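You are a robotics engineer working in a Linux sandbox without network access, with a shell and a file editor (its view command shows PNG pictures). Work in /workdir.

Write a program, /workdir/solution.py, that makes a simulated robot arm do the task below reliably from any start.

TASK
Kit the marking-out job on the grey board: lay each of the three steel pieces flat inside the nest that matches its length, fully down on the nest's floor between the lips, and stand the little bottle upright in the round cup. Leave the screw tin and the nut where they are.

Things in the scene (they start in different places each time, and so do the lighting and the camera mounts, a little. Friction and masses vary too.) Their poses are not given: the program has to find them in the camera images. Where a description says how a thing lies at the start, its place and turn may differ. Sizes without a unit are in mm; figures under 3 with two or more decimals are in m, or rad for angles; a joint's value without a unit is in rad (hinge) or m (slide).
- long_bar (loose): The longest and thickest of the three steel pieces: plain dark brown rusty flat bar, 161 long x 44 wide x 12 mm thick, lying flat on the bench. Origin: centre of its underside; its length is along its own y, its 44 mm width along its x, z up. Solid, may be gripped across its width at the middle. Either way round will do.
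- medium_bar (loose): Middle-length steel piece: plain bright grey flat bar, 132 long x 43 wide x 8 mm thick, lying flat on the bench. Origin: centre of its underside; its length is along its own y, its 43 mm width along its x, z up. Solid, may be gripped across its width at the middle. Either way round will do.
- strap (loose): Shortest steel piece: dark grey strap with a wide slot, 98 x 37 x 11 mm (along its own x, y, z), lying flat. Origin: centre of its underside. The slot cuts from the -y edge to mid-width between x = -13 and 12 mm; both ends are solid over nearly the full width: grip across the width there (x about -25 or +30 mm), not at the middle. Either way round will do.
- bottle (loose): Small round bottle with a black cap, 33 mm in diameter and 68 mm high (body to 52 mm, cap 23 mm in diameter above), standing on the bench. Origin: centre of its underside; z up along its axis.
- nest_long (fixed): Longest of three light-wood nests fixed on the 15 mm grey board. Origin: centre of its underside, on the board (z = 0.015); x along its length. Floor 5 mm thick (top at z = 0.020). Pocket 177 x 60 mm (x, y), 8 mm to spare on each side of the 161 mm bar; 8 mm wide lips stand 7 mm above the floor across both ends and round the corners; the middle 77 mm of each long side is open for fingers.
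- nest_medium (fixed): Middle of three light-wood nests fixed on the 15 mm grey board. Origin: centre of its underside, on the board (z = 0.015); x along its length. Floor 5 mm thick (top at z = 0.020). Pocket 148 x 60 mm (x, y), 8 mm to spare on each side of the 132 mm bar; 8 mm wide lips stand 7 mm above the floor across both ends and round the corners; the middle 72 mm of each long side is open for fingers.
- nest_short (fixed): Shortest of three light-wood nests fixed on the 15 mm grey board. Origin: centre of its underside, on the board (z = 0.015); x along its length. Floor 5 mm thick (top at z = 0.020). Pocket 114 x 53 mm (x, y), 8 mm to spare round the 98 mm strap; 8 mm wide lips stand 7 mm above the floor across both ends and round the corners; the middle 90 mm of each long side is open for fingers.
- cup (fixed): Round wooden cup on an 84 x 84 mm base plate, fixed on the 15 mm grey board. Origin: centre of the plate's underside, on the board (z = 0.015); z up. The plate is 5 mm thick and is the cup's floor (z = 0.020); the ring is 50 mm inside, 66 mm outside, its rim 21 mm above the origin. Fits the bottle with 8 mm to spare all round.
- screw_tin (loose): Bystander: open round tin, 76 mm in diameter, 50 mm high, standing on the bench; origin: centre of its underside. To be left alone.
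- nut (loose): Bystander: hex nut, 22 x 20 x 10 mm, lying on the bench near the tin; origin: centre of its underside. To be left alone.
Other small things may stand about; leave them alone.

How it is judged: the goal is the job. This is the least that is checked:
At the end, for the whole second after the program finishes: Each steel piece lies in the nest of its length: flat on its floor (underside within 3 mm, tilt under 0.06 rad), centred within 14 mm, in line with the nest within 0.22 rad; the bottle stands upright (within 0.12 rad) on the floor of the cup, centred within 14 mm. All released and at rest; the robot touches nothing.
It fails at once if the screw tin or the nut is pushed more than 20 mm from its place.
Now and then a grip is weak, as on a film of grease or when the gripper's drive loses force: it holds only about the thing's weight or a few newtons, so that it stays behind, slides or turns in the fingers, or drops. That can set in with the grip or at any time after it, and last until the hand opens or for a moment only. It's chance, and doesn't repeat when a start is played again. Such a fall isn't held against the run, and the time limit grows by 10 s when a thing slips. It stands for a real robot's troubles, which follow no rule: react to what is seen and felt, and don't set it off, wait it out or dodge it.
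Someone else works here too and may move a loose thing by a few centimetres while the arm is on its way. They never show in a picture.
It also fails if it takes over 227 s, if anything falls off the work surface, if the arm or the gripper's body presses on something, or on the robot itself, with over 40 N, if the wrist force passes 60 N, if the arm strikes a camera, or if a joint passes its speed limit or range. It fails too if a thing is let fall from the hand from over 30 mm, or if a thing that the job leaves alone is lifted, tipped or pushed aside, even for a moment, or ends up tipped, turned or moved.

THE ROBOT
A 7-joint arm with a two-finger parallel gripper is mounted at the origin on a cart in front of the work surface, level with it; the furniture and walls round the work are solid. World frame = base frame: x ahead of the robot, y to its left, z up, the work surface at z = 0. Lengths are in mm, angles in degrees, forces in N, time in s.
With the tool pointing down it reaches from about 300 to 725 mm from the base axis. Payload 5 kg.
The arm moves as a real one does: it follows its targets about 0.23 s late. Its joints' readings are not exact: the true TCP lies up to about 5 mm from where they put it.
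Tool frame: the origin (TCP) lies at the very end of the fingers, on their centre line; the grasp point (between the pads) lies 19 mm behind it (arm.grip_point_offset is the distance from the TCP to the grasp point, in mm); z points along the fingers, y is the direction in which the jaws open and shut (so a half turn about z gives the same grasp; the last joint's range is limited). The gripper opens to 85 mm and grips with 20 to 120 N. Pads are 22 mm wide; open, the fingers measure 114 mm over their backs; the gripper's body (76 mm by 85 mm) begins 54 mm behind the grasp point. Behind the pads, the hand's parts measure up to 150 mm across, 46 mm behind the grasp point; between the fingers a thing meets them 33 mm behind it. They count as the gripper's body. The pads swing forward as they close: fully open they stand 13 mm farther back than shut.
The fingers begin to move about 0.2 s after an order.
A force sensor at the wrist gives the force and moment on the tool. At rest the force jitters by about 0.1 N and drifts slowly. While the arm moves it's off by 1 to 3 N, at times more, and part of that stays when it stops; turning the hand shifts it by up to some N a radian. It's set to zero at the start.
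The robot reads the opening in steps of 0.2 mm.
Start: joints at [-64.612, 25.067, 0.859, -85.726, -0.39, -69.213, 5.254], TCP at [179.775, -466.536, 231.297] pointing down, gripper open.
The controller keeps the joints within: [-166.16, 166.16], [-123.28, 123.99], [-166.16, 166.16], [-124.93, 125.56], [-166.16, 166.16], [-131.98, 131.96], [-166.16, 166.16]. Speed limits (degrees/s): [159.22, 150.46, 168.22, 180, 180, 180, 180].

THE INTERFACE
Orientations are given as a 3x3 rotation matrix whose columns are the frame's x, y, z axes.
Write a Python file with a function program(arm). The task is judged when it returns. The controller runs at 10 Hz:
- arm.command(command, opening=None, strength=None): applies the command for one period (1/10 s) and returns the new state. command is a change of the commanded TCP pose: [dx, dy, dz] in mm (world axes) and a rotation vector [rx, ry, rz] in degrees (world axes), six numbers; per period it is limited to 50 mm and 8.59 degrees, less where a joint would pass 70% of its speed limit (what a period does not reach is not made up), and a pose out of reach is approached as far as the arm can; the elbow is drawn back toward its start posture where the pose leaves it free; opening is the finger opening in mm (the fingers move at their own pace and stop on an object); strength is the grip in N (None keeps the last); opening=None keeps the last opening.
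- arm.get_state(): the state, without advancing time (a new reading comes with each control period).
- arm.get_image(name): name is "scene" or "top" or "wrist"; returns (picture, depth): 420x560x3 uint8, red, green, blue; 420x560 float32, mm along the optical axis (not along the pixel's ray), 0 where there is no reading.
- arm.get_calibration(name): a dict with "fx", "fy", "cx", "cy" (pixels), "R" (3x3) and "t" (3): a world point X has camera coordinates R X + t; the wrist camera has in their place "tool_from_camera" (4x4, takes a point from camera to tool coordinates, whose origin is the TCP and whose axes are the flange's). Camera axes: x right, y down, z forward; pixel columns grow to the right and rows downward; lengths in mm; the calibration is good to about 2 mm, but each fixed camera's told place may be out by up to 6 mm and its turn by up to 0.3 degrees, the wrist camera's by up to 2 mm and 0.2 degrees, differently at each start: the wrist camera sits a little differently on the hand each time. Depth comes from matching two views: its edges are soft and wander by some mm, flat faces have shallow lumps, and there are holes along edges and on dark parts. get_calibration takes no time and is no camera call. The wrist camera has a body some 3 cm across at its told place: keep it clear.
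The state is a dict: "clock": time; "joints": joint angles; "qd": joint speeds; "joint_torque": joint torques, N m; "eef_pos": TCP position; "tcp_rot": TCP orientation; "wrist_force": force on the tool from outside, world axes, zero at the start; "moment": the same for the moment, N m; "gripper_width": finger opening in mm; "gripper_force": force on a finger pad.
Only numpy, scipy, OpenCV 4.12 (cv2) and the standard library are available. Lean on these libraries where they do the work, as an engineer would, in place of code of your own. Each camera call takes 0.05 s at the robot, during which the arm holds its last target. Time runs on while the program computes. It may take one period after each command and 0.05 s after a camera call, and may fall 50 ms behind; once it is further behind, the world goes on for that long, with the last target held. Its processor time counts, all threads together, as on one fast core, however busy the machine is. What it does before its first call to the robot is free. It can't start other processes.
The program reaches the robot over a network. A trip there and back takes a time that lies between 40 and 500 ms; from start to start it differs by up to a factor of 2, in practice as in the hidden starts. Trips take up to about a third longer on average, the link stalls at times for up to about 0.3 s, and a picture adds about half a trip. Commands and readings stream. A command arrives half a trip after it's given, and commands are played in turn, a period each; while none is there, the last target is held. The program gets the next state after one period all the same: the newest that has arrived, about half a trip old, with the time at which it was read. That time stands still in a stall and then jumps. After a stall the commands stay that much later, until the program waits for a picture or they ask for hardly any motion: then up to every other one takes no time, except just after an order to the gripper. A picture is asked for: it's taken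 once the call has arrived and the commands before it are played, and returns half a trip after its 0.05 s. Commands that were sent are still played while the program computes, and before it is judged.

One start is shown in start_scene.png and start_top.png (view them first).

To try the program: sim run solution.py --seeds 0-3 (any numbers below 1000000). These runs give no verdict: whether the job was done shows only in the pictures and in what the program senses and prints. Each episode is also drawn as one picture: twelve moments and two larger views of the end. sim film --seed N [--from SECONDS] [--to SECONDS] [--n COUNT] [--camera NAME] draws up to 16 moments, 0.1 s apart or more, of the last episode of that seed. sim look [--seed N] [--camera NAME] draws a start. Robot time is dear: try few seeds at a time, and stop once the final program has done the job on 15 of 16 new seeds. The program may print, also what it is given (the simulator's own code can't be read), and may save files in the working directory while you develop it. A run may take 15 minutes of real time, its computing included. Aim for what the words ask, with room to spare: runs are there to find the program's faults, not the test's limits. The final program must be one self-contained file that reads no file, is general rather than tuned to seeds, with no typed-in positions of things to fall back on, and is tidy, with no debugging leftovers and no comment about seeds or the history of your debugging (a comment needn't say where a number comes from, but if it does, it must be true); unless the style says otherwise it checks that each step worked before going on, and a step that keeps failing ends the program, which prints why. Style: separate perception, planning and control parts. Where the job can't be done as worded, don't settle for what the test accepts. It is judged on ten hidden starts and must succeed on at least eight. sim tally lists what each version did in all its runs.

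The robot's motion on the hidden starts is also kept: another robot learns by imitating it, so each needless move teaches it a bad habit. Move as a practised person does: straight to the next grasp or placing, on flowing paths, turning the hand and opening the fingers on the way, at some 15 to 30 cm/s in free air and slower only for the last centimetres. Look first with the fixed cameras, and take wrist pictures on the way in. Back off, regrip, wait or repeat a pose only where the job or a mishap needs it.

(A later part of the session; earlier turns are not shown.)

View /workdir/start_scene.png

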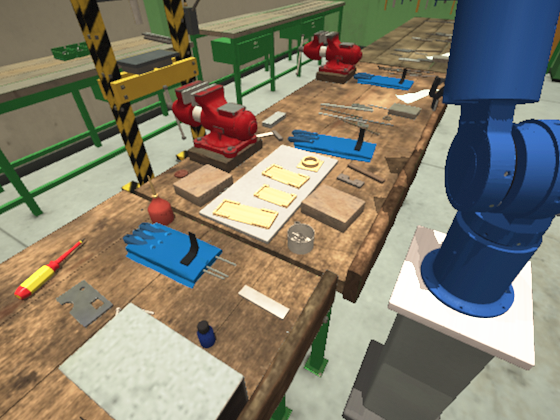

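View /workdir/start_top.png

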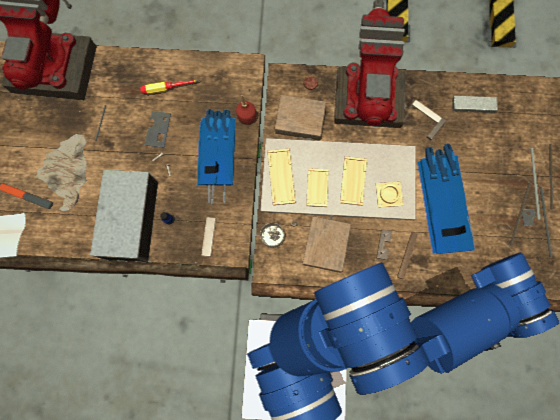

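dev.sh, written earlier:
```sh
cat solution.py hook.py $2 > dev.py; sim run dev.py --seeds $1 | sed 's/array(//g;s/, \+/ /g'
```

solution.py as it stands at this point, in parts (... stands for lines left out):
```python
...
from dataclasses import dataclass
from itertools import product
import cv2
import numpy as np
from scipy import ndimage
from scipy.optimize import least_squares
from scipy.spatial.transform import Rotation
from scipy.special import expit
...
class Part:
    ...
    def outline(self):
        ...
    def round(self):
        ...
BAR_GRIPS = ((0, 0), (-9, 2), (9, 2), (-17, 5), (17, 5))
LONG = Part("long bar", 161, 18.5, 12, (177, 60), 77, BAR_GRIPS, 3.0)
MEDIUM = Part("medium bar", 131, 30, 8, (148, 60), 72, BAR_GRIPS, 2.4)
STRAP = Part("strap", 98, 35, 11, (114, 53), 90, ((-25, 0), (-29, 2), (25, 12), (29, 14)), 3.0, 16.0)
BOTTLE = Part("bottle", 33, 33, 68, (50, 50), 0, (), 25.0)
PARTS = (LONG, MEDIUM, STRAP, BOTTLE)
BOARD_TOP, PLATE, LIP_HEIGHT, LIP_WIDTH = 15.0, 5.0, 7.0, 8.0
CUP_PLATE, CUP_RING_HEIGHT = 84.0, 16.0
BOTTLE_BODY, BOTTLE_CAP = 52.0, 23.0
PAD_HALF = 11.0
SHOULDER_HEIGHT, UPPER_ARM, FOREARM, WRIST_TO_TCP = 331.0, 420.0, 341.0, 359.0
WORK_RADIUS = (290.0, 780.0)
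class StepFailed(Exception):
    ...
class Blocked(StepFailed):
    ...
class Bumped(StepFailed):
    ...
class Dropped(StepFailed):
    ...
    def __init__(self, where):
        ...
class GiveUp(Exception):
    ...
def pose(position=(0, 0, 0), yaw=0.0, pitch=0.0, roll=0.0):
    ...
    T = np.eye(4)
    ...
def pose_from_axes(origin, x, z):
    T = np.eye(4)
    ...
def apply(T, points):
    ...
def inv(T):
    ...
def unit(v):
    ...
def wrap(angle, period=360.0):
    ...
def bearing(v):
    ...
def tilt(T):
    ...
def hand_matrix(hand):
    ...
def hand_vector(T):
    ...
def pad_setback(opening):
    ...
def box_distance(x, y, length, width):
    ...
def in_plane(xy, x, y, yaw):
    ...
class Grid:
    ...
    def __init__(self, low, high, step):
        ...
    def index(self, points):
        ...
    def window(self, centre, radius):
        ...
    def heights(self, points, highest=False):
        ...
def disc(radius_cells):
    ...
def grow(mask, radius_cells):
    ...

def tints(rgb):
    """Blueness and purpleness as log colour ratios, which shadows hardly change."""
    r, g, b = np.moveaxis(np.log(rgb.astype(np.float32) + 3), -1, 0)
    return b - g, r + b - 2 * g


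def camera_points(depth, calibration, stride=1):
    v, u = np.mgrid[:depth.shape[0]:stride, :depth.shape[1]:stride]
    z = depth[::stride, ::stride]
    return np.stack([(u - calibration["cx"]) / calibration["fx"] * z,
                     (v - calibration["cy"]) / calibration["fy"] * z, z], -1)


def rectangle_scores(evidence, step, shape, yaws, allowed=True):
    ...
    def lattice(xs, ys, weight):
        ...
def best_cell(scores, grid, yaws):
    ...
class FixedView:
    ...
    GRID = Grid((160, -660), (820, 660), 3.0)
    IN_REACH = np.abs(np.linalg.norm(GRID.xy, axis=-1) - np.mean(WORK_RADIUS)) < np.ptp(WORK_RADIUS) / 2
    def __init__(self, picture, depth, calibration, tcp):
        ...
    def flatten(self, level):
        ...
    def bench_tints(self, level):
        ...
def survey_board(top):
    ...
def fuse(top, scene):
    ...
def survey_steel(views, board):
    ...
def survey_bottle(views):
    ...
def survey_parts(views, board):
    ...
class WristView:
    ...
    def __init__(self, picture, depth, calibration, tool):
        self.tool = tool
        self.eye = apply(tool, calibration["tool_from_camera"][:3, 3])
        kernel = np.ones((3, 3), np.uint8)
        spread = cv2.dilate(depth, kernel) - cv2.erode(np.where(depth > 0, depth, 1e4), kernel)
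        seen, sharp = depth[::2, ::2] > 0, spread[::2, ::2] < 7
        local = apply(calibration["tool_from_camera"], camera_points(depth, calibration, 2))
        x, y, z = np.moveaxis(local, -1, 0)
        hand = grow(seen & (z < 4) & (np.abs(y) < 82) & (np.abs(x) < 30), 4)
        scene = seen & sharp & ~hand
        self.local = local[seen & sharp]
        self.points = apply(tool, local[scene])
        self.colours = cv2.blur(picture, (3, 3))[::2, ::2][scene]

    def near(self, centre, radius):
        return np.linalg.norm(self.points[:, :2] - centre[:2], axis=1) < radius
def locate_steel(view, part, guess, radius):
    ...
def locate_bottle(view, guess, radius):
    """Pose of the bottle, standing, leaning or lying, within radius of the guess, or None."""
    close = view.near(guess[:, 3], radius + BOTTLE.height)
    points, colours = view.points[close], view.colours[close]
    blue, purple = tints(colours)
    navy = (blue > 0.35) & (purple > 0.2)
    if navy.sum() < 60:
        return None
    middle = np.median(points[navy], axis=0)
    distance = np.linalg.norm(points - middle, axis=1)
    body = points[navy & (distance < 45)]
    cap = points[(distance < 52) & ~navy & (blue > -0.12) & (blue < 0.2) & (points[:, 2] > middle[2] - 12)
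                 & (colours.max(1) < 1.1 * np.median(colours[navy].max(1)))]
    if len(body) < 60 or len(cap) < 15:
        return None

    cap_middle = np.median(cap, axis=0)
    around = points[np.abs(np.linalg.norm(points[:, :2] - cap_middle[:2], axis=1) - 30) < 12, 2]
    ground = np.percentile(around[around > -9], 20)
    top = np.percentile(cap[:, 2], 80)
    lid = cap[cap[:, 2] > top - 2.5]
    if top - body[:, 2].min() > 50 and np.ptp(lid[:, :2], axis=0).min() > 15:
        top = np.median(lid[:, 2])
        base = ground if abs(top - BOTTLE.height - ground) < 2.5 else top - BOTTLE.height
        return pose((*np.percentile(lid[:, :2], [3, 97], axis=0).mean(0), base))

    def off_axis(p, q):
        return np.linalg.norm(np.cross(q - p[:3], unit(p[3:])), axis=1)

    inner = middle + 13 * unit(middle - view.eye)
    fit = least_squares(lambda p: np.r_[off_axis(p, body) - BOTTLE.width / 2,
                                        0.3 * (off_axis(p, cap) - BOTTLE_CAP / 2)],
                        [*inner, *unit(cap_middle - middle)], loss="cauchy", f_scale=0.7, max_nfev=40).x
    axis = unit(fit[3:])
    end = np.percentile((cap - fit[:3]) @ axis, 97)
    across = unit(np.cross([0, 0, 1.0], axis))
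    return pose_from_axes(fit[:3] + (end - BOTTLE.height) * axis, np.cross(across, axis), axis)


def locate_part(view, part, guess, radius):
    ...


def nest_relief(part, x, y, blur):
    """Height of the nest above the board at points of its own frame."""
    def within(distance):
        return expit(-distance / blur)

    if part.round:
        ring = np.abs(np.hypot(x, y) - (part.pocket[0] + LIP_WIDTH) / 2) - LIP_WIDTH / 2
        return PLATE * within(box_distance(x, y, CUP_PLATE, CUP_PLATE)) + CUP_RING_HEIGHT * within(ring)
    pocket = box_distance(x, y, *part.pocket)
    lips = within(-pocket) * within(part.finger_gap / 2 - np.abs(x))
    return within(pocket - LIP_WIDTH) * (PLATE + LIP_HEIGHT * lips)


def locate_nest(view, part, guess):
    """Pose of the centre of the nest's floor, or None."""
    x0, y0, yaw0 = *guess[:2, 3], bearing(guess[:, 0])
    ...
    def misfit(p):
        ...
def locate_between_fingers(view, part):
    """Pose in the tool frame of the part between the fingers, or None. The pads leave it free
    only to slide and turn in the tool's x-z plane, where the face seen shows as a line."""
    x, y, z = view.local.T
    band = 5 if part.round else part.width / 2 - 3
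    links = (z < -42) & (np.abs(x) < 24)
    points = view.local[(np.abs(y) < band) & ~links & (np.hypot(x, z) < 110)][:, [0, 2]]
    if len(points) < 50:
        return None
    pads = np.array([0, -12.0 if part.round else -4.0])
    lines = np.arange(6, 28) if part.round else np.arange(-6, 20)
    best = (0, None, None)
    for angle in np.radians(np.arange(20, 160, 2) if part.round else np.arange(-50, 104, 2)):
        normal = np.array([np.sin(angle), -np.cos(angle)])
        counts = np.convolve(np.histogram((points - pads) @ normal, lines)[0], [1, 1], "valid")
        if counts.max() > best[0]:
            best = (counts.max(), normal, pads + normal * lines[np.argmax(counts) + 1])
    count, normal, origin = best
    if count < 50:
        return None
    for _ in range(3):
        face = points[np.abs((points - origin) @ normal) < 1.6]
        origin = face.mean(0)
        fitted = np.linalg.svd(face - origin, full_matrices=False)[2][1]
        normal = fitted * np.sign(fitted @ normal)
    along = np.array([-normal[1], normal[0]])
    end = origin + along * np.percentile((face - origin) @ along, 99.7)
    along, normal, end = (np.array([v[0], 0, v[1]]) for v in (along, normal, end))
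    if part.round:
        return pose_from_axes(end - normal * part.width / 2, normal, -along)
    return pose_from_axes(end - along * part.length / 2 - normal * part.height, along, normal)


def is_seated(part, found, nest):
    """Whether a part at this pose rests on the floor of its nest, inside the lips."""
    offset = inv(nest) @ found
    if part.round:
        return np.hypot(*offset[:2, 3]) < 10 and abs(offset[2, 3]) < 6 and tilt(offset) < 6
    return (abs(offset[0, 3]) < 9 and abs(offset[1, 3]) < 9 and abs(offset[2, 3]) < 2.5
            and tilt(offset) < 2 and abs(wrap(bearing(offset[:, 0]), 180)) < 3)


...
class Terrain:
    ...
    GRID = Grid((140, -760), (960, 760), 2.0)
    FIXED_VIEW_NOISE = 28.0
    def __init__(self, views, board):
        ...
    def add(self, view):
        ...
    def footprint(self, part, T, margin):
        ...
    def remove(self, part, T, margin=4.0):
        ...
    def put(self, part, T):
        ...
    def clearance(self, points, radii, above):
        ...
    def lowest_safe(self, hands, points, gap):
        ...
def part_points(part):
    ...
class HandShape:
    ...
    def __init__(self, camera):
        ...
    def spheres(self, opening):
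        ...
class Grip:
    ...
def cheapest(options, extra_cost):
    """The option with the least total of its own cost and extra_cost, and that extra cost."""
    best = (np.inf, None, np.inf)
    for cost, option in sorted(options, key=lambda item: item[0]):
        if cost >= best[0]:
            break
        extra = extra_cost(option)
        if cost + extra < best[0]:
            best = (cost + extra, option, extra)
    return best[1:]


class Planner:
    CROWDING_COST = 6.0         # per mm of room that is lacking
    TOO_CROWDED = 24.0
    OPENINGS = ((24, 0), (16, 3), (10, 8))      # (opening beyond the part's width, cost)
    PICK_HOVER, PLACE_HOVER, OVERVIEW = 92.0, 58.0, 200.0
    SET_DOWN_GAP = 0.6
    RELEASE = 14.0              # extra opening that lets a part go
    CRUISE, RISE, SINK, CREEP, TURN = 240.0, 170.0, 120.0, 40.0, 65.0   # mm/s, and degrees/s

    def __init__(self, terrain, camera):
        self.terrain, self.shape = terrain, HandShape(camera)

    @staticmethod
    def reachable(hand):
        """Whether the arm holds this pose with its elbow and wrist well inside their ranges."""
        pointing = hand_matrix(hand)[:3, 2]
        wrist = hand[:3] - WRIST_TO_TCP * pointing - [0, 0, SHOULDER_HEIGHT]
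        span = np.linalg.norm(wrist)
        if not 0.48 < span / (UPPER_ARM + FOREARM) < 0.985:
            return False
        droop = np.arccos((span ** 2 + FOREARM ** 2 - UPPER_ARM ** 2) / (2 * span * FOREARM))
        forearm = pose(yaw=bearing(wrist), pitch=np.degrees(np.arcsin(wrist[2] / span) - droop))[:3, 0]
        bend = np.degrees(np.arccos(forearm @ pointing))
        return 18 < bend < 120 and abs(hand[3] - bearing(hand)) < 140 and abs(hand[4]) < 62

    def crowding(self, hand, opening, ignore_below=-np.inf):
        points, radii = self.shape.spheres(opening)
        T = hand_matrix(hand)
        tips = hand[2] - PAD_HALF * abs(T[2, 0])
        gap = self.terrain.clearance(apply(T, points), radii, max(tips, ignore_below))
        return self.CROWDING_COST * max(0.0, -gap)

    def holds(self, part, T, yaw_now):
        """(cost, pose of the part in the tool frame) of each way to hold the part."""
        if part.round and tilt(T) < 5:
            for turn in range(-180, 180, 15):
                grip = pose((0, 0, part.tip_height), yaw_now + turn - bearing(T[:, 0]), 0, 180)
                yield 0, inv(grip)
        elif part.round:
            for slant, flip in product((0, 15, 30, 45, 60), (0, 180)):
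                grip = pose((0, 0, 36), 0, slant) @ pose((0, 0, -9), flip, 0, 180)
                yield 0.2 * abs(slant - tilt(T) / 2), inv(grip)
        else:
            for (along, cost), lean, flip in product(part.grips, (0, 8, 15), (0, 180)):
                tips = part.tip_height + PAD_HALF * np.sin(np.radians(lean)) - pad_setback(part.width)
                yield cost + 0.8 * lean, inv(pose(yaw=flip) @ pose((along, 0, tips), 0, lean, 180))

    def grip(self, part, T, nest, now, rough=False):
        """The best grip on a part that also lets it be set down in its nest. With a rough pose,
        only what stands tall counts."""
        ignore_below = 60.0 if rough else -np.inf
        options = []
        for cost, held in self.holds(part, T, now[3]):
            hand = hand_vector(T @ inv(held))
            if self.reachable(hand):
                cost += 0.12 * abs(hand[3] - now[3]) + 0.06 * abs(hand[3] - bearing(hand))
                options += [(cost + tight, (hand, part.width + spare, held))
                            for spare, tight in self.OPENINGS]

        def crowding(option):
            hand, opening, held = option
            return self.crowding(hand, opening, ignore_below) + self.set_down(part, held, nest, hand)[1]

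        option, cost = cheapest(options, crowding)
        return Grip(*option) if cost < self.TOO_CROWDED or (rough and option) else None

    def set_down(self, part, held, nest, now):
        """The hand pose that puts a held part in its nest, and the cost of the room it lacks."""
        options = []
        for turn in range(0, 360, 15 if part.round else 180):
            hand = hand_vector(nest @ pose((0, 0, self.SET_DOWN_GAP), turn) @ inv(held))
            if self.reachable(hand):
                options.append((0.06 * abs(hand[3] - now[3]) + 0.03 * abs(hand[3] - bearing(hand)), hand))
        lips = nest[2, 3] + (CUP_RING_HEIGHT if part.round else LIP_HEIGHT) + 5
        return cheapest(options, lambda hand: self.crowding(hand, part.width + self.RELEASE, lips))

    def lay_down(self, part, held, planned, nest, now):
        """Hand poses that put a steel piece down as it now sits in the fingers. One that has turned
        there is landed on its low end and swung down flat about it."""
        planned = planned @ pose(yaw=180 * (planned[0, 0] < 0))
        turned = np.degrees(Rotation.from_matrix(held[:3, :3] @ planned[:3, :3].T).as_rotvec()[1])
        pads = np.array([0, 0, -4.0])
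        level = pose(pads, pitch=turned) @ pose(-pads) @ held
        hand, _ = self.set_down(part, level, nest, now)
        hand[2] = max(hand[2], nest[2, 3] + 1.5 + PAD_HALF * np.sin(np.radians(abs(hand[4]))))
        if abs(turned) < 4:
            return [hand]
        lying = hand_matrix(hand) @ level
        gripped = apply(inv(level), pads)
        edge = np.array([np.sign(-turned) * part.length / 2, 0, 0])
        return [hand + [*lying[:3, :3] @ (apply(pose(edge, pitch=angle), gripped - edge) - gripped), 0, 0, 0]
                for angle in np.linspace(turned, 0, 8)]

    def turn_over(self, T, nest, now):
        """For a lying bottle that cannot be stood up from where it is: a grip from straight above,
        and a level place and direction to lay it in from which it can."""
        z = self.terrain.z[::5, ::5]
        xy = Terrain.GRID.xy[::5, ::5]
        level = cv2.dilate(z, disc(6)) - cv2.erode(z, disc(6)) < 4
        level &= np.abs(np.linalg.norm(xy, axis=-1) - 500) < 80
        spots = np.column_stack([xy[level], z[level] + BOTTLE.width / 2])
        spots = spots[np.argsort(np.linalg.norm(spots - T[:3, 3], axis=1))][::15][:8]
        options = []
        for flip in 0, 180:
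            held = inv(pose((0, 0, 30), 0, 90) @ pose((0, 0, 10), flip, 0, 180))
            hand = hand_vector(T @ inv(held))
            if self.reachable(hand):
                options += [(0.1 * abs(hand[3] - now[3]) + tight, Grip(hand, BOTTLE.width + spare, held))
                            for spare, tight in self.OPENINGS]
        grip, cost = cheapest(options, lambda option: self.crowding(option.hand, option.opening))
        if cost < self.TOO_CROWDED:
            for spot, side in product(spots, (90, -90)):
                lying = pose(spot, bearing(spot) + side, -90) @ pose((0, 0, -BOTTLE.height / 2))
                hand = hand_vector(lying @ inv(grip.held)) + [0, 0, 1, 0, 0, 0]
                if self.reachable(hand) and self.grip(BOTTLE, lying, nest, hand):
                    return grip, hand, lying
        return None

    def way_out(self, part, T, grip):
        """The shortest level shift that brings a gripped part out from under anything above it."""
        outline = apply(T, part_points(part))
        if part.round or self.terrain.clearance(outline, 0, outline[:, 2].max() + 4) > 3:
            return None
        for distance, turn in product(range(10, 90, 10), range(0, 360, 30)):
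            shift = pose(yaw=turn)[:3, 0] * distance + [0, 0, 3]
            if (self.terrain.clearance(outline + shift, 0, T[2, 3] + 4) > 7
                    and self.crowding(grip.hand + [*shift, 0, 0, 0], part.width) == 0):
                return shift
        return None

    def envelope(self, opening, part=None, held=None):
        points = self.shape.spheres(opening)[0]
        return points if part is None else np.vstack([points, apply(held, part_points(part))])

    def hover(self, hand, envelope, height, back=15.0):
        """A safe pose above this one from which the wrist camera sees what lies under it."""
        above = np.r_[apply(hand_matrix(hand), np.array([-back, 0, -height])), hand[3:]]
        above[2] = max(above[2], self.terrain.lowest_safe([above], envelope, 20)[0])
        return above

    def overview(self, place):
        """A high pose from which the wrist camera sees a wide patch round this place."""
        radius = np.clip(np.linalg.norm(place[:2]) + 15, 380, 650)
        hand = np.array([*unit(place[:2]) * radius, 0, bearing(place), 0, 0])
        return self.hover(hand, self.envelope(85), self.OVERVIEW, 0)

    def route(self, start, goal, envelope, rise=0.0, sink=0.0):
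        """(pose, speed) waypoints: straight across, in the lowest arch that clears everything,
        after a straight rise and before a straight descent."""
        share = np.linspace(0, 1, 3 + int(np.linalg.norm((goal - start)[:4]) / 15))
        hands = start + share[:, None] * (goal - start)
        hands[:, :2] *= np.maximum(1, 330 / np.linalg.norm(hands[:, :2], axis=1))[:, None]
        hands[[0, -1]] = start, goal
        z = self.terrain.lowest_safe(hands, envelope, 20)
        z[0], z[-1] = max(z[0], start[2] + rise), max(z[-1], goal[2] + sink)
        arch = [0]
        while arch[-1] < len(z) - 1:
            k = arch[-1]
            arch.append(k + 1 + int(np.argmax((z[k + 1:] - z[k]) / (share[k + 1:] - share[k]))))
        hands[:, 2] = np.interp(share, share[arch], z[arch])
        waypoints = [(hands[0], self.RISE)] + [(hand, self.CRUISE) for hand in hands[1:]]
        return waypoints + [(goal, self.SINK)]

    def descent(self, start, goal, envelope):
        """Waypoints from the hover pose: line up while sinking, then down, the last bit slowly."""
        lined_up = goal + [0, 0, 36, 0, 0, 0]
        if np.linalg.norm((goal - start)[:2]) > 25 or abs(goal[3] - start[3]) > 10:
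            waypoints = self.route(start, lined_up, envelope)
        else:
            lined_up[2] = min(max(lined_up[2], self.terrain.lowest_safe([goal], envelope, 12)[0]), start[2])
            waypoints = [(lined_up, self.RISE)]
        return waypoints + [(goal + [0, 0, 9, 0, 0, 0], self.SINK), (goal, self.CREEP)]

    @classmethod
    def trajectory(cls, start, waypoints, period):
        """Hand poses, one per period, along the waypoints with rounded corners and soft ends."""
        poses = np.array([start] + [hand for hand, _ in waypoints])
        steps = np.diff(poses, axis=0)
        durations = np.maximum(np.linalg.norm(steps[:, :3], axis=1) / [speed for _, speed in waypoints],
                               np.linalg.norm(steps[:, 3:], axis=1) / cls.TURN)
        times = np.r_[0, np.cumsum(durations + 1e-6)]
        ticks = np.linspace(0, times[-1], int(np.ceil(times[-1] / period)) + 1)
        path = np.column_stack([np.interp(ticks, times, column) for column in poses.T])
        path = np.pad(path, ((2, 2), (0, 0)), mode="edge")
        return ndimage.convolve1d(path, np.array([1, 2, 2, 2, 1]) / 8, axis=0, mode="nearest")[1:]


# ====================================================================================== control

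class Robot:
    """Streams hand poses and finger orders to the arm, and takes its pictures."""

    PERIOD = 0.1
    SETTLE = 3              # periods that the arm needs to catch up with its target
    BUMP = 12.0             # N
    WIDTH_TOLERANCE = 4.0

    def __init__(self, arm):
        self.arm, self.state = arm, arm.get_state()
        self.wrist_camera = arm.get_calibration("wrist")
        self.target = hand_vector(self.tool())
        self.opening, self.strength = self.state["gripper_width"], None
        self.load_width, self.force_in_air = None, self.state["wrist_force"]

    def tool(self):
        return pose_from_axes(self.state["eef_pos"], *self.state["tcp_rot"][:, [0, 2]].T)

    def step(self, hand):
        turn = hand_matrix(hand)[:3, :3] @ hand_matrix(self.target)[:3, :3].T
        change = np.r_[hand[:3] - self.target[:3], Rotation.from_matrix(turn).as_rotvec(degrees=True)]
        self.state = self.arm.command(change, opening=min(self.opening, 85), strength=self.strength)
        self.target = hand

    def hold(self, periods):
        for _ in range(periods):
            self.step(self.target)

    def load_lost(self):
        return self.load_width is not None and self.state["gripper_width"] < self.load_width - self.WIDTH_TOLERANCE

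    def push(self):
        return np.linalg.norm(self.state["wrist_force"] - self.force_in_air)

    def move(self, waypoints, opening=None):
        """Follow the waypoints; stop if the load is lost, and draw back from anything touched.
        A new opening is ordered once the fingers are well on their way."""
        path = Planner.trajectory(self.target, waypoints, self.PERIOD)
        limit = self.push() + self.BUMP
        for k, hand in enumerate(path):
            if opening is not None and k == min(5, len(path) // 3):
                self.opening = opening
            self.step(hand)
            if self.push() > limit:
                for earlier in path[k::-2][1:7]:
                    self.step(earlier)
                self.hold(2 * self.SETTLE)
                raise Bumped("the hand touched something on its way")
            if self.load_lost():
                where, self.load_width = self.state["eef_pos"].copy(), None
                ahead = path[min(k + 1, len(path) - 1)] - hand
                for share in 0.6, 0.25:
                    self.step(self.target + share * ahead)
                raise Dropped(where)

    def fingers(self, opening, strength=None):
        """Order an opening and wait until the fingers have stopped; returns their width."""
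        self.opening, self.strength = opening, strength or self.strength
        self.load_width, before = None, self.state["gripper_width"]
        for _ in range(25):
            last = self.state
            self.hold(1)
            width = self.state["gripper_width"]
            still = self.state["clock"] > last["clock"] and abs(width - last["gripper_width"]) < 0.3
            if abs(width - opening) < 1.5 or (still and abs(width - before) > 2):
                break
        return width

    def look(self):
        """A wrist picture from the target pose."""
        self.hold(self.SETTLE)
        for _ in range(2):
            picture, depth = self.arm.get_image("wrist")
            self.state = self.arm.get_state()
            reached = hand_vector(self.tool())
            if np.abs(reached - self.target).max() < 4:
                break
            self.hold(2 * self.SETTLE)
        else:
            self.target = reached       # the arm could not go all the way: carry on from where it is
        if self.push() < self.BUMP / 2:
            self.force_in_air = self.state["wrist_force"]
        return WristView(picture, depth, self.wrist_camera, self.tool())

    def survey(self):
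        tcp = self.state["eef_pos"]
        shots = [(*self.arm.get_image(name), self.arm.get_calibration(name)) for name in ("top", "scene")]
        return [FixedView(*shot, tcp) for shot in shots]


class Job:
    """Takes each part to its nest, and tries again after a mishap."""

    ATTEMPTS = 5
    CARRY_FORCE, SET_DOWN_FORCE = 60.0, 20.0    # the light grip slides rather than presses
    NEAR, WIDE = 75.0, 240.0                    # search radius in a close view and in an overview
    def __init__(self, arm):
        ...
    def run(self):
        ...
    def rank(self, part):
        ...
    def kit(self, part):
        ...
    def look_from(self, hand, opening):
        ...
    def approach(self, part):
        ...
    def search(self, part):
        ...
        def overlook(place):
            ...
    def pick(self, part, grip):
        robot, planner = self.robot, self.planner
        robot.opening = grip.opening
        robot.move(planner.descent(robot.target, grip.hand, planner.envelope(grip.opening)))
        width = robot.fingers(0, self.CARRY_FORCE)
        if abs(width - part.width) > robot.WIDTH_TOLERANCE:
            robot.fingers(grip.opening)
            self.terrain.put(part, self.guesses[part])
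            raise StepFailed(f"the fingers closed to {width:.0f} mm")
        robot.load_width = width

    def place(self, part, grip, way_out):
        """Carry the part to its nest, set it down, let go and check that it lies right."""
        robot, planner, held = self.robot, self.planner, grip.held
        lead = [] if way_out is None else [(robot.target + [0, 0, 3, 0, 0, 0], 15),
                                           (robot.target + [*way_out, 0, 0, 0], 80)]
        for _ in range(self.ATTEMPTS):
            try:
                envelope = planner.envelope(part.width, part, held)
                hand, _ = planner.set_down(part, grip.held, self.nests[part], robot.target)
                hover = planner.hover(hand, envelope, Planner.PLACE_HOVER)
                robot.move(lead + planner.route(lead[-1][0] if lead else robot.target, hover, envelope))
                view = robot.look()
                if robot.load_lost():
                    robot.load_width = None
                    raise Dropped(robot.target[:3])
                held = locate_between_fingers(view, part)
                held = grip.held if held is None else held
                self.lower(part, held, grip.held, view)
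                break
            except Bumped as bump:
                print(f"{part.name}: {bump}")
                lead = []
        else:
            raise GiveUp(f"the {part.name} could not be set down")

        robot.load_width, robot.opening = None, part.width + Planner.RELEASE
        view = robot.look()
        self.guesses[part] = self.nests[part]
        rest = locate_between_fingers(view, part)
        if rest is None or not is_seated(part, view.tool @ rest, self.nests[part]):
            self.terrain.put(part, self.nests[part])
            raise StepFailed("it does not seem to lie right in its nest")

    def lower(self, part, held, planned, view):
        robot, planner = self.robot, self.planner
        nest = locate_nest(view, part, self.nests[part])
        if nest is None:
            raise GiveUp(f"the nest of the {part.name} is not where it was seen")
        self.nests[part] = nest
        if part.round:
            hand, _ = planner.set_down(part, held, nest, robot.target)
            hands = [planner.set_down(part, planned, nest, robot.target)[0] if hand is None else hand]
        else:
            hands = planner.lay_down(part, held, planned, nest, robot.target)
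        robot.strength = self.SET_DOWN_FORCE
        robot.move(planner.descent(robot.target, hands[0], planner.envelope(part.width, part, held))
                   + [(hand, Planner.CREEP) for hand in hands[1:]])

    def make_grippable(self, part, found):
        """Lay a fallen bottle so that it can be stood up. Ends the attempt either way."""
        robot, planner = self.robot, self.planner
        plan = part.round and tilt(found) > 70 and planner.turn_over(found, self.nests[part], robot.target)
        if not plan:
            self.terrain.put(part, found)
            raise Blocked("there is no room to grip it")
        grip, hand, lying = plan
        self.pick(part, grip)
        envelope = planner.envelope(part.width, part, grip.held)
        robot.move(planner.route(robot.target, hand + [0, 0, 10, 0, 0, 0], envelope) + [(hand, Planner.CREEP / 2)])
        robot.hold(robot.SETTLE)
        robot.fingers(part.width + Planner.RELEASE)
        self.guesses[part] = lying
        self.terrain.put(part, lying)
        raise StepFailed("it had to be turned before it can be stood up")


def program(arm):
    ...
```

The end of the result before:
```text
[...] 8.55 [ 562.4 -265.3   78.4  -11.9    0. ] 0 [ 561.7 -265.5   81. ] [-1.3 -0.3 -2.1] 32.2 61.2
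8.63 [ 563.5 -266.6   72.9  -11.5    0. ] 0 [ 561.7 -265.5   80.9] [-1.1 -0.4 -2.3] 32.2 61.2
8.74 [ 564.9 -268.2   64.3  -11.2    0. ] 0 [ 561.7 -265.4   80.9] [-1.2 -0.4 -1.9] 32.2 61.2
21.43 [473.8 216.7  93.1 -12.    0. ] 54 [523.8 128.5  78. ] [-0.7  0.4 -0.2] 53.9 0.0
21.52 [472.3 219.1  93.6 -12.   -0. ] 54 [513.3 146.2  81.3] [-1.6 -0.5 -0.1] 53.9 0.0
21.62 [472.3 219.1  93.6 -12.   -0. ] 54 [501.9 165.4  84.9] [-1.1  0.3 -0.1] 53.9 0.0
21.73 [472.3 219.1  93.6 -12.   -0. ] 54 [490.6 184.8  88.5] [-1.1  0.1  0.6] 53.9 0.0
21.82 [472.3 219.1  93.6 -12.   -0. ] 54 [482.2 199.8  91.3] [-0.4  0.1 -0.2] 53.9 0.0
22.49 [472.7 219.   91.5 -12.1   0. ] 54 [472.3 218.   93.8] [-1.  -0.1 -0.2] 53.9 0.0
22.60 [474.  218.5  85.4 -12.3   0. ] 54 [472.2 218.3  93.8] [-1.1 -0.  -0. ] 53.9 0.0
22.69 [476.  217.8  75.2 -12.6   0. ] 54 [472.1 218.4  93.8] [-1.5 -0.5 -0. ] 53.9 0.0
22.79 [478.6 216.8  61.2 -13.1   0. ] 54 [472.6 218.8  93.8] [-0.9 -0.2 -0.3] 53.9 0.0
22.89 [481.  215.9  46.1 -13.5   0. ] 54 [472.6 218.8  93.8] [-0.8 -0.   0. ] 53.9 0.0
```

```bash
cd /workdir; cat > ed.py <<'E'
s=open('solution.py').read()
def rep(a,b):
    global s
    assert s.count(a)==1,(s.count(a),a)
    s=s.replace(a,b)
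def between(a,b,new):
    global s
    i=s.index(a);j=s.index(b,i) if b else len(s); s=s[:i]+new+s[j:]
def save(): open('solution.py','w').write(s)
E
python3 - <<'E'
exec(open('ed.py').read())
rep('''        self.local = local[seen & sharp]
        self.points = apply(tool, local[scene])
        self.colours = cv2.blur(picture, (3, 3))[::2, ::2][scene]
''','''        colours = cv2.blur(picture, (3, 3))[::2, ::2]
        self.local, self.local_colours = local[seen & sharp], colours[seen & sharp]
        self.points, self.colours = apply(tool, local[scene]), colours[scene]
''')
rep('''    blue, purple = tints(colours)
    navy = (blue > 0.35) & (purple > 0.2)
''','''    blue, navy = tints(colours)[0], is_navy(colours)
''')
rep("def camera_points(",'''def is_navy(rgb):
    blue, purple = tints(rgb)
    return (blue > 0.25) & (purple > 0.12)


def camera_points(''')
rep('''    band = 5 if part.round else part.width / 2 - 3
    links = (z < -42) & (np.abs(x) < 24)
    points = view.local[(np.abs(y) < band) & ~links & (np.hypot(x, z) < 110)][:, [0, 2]]
''','''    if part.round:
        chosen = (np.abs(y) < 5) & is_navy(view.local_colours)
    else:
        chosen = (np.abs(y) < part.width / 2 - 3) & ((z > -42) | (np.abs(x) > 24))
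    points = view.local[chosen & (np.hypot(x, z) < 110)][:, [0, 2]]
''')
rep("np.arange(6, 28) if part.round else np.arange(-6, 20)","np.arange(2, 30) if part.round else np.arange(-6, 20)")
rep("    if count < 50:\n","    if count < 30:\n")
rep('''    end = origin + along * np.percentile((face - origin) @ along, 99.7)
''','''    spread = np.sort((face - origin) @ along)
    runs = np.split(spread, 1 + np.flatnonzero(np.diff(spread) > (8 if part.round else 2.5)))
    run = max(runs, key=len)
    if np.ptp(run) < 15:
        return None
    end = origin + along * (np.percentile(run, 99.7) + (3 if part.round else 0))    # a grazing view cuts it short
''')
rep("    def route(self, start, goal, envelope, rise=0.0, sink=0.0):","    def route(self, start, goal, envelope):")
rep('''straight across, in the lowest arch that clears everything,
        after a straight rise and before a straight descent."""''','''straight up if the hand is low, then straight across in the
        lowest arch that clears everything."""''')
rep("z[0], z[-1] = max(z[0], start[2] + rise), max(z[-1], goal[2] + sink)","z[0], z[-1] = max(z[0], start[2], min(start[2] + 36, 62)), max(z[-1], goal[2])")
rep("    SETTLE = 3              # periods that the arm needs to catch up with its target","    SETTLE = 5              # periods that the arm needs to come to rest on its target\n    CATCH_UP = 2            # periods by which a finger order trails the end of a move")
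rep("    WIDTH_TOLERANCE = 4.0\n","    GRIP = 25.0             # N: ample for these parts, yet slides before it presses hard\n    WIDTH_TOLERANCE, EMPTY = 4.0, 6.0\n")
rep('''        self.opening, self.strength = self.state["gripper_width"], None
''','''        self.opening = self.state["gripper_width"]
        self.last_held_at = None
''')
rep('''strength=self.strength)
        self.target = hand
''','''strength=self.GRIP)
        self.target = hand
        if self.load_width and self.state["gripper_width"] > self.load_width - self.WIDTH_TOLERANCE:
            self.last_held_at = self.state["eef_pos"].copy()
''')
between("    def load_lost","    def push",'''    def load_lost(self):
        return self.load_width is not None and self.state["gripper_width"] < self.EMPTY

    def dropped(self):
        self.load_width = None
        return Dropped(self.last_held_at)

''')
rep('''                where, self.load_width = self.state["eef_pos"].copy(), None
''','')
rep("raise Dropped(where)","raise self.dropped()")
rep('''    def fingers(self, opening, strength=None):''','''    def fingers(self, opening):''')
rep('''        self.opening, self.strength = opening, strength or self.strength
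''','''        self.hold(self.CATCH_UP)
        self.opening = opening
''')
rep("self.hold(2 * self.SETTLE)\n                raise","self.hold(self.SETTLE)\n                raise")
rep("self.hold(2 * self.SETTLE)\n        else","self.hold(self.SETTLE)\n        else")
rep("    CARRY_FORCE, SET_DOWN_FORCE = 60.0, 20.0    # the light grip slides rather than presses\n","")
rep("    NEAR, WIDE = 75.0, 240.0                    #","    NEAR, WIDE = 75.0, 240.0    #")
rep("robot.fingers(0, self.CARRY_FORCE)","robot.fingers(0)")
rep("        robot.load_width = width\n","        robot.load_width, robot.last_held_at = width, grip.hand[:3]\n")
rep('''                if robot.load_lost():
                    robot.load_width = None
                    raise Dropped(robot.target[:3])
                held = locate_between_fingers(view, part)
                held = grip.held if held is None else held
''','''                held = locate_between_fingers(view, part)
                if robot.load_lost() or (held is None and robot.state["gripper_force"] < 1):
                    raise robot.dropped()
                if held is None or (part.round and is_unmoved(held, grip.held)):
                    held = grip.held
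''')
rep("def is_seated(",'''def is_unmoved(seen, gripped):
    """Whether the bottle sits in the fingers as it was gripped, as far as the picture can tell."""
    offset = inv(gripped) @ seen
    return tilt(offset) < 5 and np.linalg.norm(offset[:3, 3]) < 5


def is_seated(''')
rep("        robot.strength = self.SET_DOWN_FORCE\n","")
rep('''        robot.load_width, robot.opening = None, part.width + Planner.RELEASE
''','''        robot.hold(robot.CATCH_UP)
        robot.load_width, robot.opening = None, part.width + Planner.RELEASE
''')
rep("        robot.hold(robot.SETTLE)\n        robot.fingers(","        robot.fingers(")
rep("(), 25.0)","(), 23.0)")
save()
E
time bash dev.sh 0-3
```

```text
seed 0: ran (47.88 s 1.12 s of it while the program computed)
  peaks (forces smoothed over 0.04 s; joint_speed as a share of its limit): {'wrist_N': 23.77 'joint_speed': 0.21}
  printed:
    data/r49473
      4.1 locate_part ('strap' [ 383.9 -391.4 0.4 0.2 0.  0. ]) [-4.1 -4.4]))
       grip [ 358.9 -391.5    2.1    0.2   -0.     0. ] 59 held [  25.    -0.     1.7    0.     0.  -180. ]
      6.4   width 33.825 push 7.2
      9.2 locate_between_fingers [ 23.7   0.    4.2   0.   -1.2 180. ]
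      9.2 locate_nest ([ 596.7 -276.  19.1 -10.2 0.  0. ]) [-4.3 -3. ]))
     11.6 locate_between_fingers [ 23.9   0.    5.2   0.   -0.4 180. ]
       seated True [ 0.4 -0.2 -0.2  0.1  0.3 -0. ]
    strap: in place
     14.2 locate_part ('long bar' [ 367.9 -260.8 0.7 -22.3 0.  0. ]) [-8.1 -2.8]))
       grip [ 367.9 -260.8    3.6  -22.3   -0.     0. ] 42.5 held [   0.    -0.     2.9    0.     0.  -180. ]
     16.6   width 19.064999999999998 push 18.3
     19.8 locate_between_fingers [ -0.7   0.    4.6   0.   -0.4 180. ]
     19.8 locate_nest ([629.2 -49.1 19.  -9.7 0.  0. ]) [-4.8 -4.1]))
     22.1 locate_between_fingers [ -0.1   0.    6.    0.   -0.4 180. ]
       seated True [ 0.9 -0.2 -0.1 -0.   0.3  0. ]
    long bar: in place
     25.3 locate_part ('medium bar' [483.6 214.9 0.  -13.6 0.  0. ]) [-3.4 -1.1]))
       grip [483.6 214.9   1.6 -13.6  -0.    0. ] 54 held [   0.    -0.     1.6    0.     0.  -180. ]
     27.6   width 28.905 push 15.2
     30.5 locate_between_fingers [ -0.4   0.    3.2   0.   -0.3 180. ]
     30.5 locate_nest ([658.1 84.2 18.8 4.8 0.  0. ]) [-5.9 -2.8]))
     32.9 locate_between_fingers [ -0.    0.    4.3   0.   -0.5 180. ]
       seated True [ 0.3 -0.7 -0.1  0.   0.5 -0.1]
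    medium bar: in place
     36.2 locate_part ('bottle' [492.4 410.1 -1.  0.  0.  0. ]) [5.4 2.1]))
       grip [492.4 410.1  22.    4.8  -0.    0. ] 57 held [ -0.   -0.   23.    4.8   0.  180. ]
     38.7   width 31.775 push 11.1
     43.0 locate_between_fingers [ -2.6   0.   21.5   0.    0.2 180. ]
     43.0 locate_nest ([ 694.8 -177.2 18.9 83.3 0.  0. ]) [-5.2 -3.2]))
     45.3 locate_between_fingers [ -2.    0.   23.6   0.    1.4 180. ]
       seated True [ -1.6   1.9   0.2 -55.3  -1.4   0. ]
    bottle: in place
seed 1: ran (50.78 s 1.45 s of it while the program computed)
  peaks (forces smoothed over 0.04 s; joint_speed as a share of its limit): {'wrist_N': 19.24 'joint_speed': 0.25}
  printed:
    data/r41009
      4.0 locate_part ('long bar' [ 387.3 -360.  -0.9 -16.1 0.  0. ]) [  2.3 -12. ]))
       grip [ 387.3 -360.     1.9  -16.1   -0.     0. ] 42.5 held [   0.    -0.     2.9    0.     0.  -180. ]
      6.4   width 19.064999999999998 push 6.1
     10.2 locate_between_fingers [ -2.5   0.    4.2   0.   -0.4 180. ]
     10.2 locate_nest ([642.  73.1 18.  9.6 0.  0. ]) [ 5.  -7.9]))
     12.5 locate_between_fingers [ -1.9   0.    5.2   0.   -0.4 180. ]
       seated True [ 0.7 -0.3  0.2  0.   0.3 -0. ]
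    long bar: in place
     15.4 locate_part ('medium bar' [458.8 266.5 -1.2 -1.4 0.  0. ]) [ 4.8 -9.5]))
       grip [458.8 266.5   0.3  -1.4  -0.    0. ] 54 held [   0.    -0.     1.6    0.     0.  -180. ]
     17.8   width 28.905 push 15.9
     21.3 locate_between_fingers [ -0.5   0.    2.7   0.   -0.3 180. ]
     21.3 locate_nest ([ 599.4 -188.1 18.1 -1.5 0.  0. ]) [  4.4 -11.1]))
     23.8 locate_between_fingers [  0.8   0.    4.    0.   -0.5 180. ]
       seated True [ 1.6 -0.5  0.2  0.   0.4 -0. ]
    medium bar: in place
     26.5 locate_part ('strap' [ 387.7 -219.7 -0.8 30.1 0.  0. ]) [-0.3 -9.7]))
       grip [ 366.1 -232.2    0.9   30.1   -0.     0. ] 59 held [  25.    -0.     1.7    0.     0.  -180. ]
     28.8   width 34.03 push 3.8
    strap: the hand touched something on its way
     32.4 locate_between_fingers [ 25.6   0.    3.4   0.   -2.2 180. ]
     32.4 locate_nest ([640.4 -68.8 17.8 0.8 0.  0. ]) [  3.4 -11.8]))
     34.7 locate_between_fingers [ 27.2   0.    2.3   0.   -0.2 180. ]
       seated True [ 0.7 -0.2 -0.3 -0.   0.3  0. ]
    strap: in place
     38.8 locate_part ('bottle' [402.8 437.2 -2.4 0.  0.  0. ]) [ 8.8 -3.8]))
       grip [402.8 437.2  20.6  60.8  -0.    0. ] 57 held [  0.   -0.   23.   60.8   0.  180. ]
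     41.1   width 31.57 push 2.5
     46.0 locate_between_fingers [ -0.9   0.   20.9   0.   -0.5 180. ]
     46.0 locate_nest ([ 570.4 -302.3 18.1 -1.  0.  0. ]) [  2.4 -11.3]))
     48.3 locate_between_fingers [ -0.1   0.   23.1   0.    0.6 180. ]
       seated True [ 0.1 -0.3  1.2 60.8 -0.6 -0. ]
    bottle: in place
seed 2: ran (48.94 s 1.18 s of it while the program computed)
  peaks (forces smoothed over 0.04 s; joint_speed as a share of its limit): {'wrist_N': 40.73 'joint_speed': 0.24}; upsets: ['long_bar was moved 19 mm at 2.9 s']
  printed:
    data/r49300
      3.9 locate_part ('medium bar' [ 360.8 -327.2 -0.1 7.1 0.  0. ]) [-6.2 -6.2]))
       grip [ 360.8 -327.2    1.5    7.1   -0.     0. ] 54 held [   0.    -0.     1.6    0.     0.  -180. ]
      6.1   width 28.905 push 4.1
      9.2 locate_between_fingers [ -3.    0.    3.7   0.   -0.3 180. ]
      9.2 locate_nest ([ 653.  -171.5 18.  -9.1 0.  0. ]) [-8.  -3.5]))
     11.4 locate_between_fingers [ -2.2   0.    4.8   0.   -0.5 180. ]
       seated True [ 0.9 -0.3 -0.1 -0.   0.4  0. ]
    medium bar: in place
     14.2 locate_part ('long bar' [ 400.3 -245.  -0.6 -8.9 0.  0. ]) [  6.3 -14. ]))
       grip [ 409.2 -246.4    2.3   -8.9   -0.     0. ] 42.5 held [  -9.    -0.     2.9    0.     0.  -180. ]
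     16.5   width 19.064999999999998 push 6.8
     19.3 locate_between_fingers [ -9.2   0.    4.2   0.   -0.2 180. ]
     19.3 locate_nest ([614.8 -59.2 18.3 -8.4 0.  0. ]) [-7.2 -5.2]))
     21.6 locate_between_fingers [ -8.3   0.    5.4   0.   -0.4 180. ]
       seated True [ 1.  -0.4 -0.1  0.   0.3 -0. ]
    long bar: in place
     25.1 locate_part ('strap' [452.9 282.6 -1.1 -36.4 0.  0. ]) [-4.1 -5.4]))
       grip [429.6 299.8   0.6 -36.4   0.    0. ] 59 held [  29.    -0.     1.7    0.     0.  -180. ]
     27.4   width 33.825 push 24.3
    strap: the hand touched something on its way
     32.5 locate_between_fingers [ 28.4   0.    3.4   0.   -0.5 180. ]
     32.5 locate_nest ([ 633.1 -277.4 18.  -7.3 0.  0. ]) [-9.9 -4.4]))
     34.8 locate_between_fingers [ 29.    0.    4.6   0.   -0.3 180. ]
       seated True [ 0.3 -0.7 -0.4  0.   0.2 -0.1]
    strap: in place
     38.8 locate_part ('bottle' [372.6 208.  -0.4 0.  0.  0. ]) [ 5.6 -2. ]))
       grip [372.6 208.   22.6  -7.3  -0.    0. ] 57 held [ -0.   -0.   23.   -7.3   0.  180. ]
     41.1   width 31.775 push 5.7
     44.0 locate_between_fingers [ -1.    0.   22.1   0.    2.1 180. ]
     44.0 locate_nest ([638.8 56.3 18.2 2.8 0.  0. ]) [-7.2 -6.7]))
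     46.5 locate_between_fingers [ -1.7   0.   25.3   0.   -0.1 180. ]
       seated True [-1.8  0.4 -1.4 -7.2  0.1 -0. ]
    bottle: in place
seed 3: ran (56.0 s 1.4 s of it while the program computed)
  peaks (forces smoothed over 0.04 s; joint_speed as a share of its limit): {'wrist_N': 26.78 'joint_speed': 0.24}; upsets: ['long_bar was moved 25 mm at 13.3 s']
  printed:
    data/r27517
      3.9 locate_part ('strap' [ 364.3 -378.6 -0.5 3.  0.  0. ]) [-2.7 2.4]))
       grip [ 339.3 -379.9    1.2    3.    -0.     0. ] 59 held [  25.    -0.     1.7    0.     0.  -180. ]
      6.2   width 33.825 push 5.9
      8.9 locate_between_fingers [ 25.1   0.    3.2   0.   -1.1 180. ]
      8.9 locate_nest ([ 625.6 -332.7 18.  0.2 0.  0. ]) [-2.4 3.3]))
     11.2 locate_between_fingers [ 27.1   0.    3.4   0.   -0.5 180. ]
       seated True [3.  0.6 0.4 0.1 0.3 0.1]
    strap: in place
     15.2 locate_part ('long bar' [463.7 257.  -0.5 14.  0.  0. ]) [-8.3 26. ]))
       grip [463.7 257.    2.4  14.   -0.    0. ] 42.5 held [   0.    -0.     2.9    0.     0.  -180. ]
     17.5   width 19.064999999999998 push 6.8
       way out [-17.3  10.    3. ]
     21.2 locate_between_fingers [ -0.6   0.    3.7   0.   -0.3 180. ]
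     21.2 locate_nest ([615.3 -61.8 19.  1.6 0.  0. ]) [-0.7 1.2]))
     23.5 locate_between_fingers [ -0.1   0.    4.9   0.   -0.4 180. ]
       seated True [ 0.5 -0.3 -0.2  0.   0.3  0. ]
    long bar: in place
     27.4 locate_part ('medium bar' [490.4 422.9 -0.8 -0.2 0.  0. ]) [3.4 2.9]))
       grip [481.4 423.    0.7  -0.2  -0.    0. ] 54 held [   9.    -0.     1.6    0.     0.  -180. ]
     29.7   width 28.905 push 12.5
    medium bar: it slipped from the fingers
     33.2 locate_part ('medium bar' [489.9 417.7 -0.9 -5.6 0.  0. ]) [-0.4 -5.3]))
       grip [481.  418.5   0.7  -5.6  -0.    0. ] 54 held [   9.    -0.     1.6    0.     0.  -180. ]
     35.4   width 28.905 push 13.1
     39.8 locate_between_fingers [  8.    0.    3.    0.   -0.5 180. ]
     39.8 locate_nest ([ 670.2 -202.2 18.7 -7.3 0.  0. ]) [-2.8 1.8]))
     42.1 locate_between_fingers [  8.5   0.    4.4   0.   -0.5 180. ]
       seated True [ 0.6 -0.5 -0.1  0.   0.4 -0.1]
    medium bar: in place
     45.3 locate_part ('bottle' [ 310.8 -287.6 -0.7 0.  0.  0. ]) [-5.2 3.4]))
       grip [ 310.8 -287.6   22.3   -7.3   -0.     0. ] 57 held [ -0.   -0.   23.   -7.3   0.  180. ]
     47.5   width 31.775 push 13.0
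     51.2 locate_between_fingers [ -1.5   0.   20.7   0.    1.  180. ]
     51.2 locate_nest ([635.5 75.3 18.6 -80.8 0.  0. ]) [1.5 0.3]))
     53.5 locate_between_fingers [ -1.6   0.   24.2   0.    0.3 180. ]
       seated True [-0.  -1.4 -0.1 82.7 -0.4  0. ]
    bottle: in place
seed 0 drawn picture: /workdir/pics/film_15_0.png
seed 1 drawn picture: /workdir/pics/film_15_1.png
seed 2 drawn picture: /workdir/pics/film_15_2.png
seed 3 drawn picture: /workdir/pics/film_15_3.png
4 run

real	2m23.035s
user	0m0.048s
sys	0m0.012s
```

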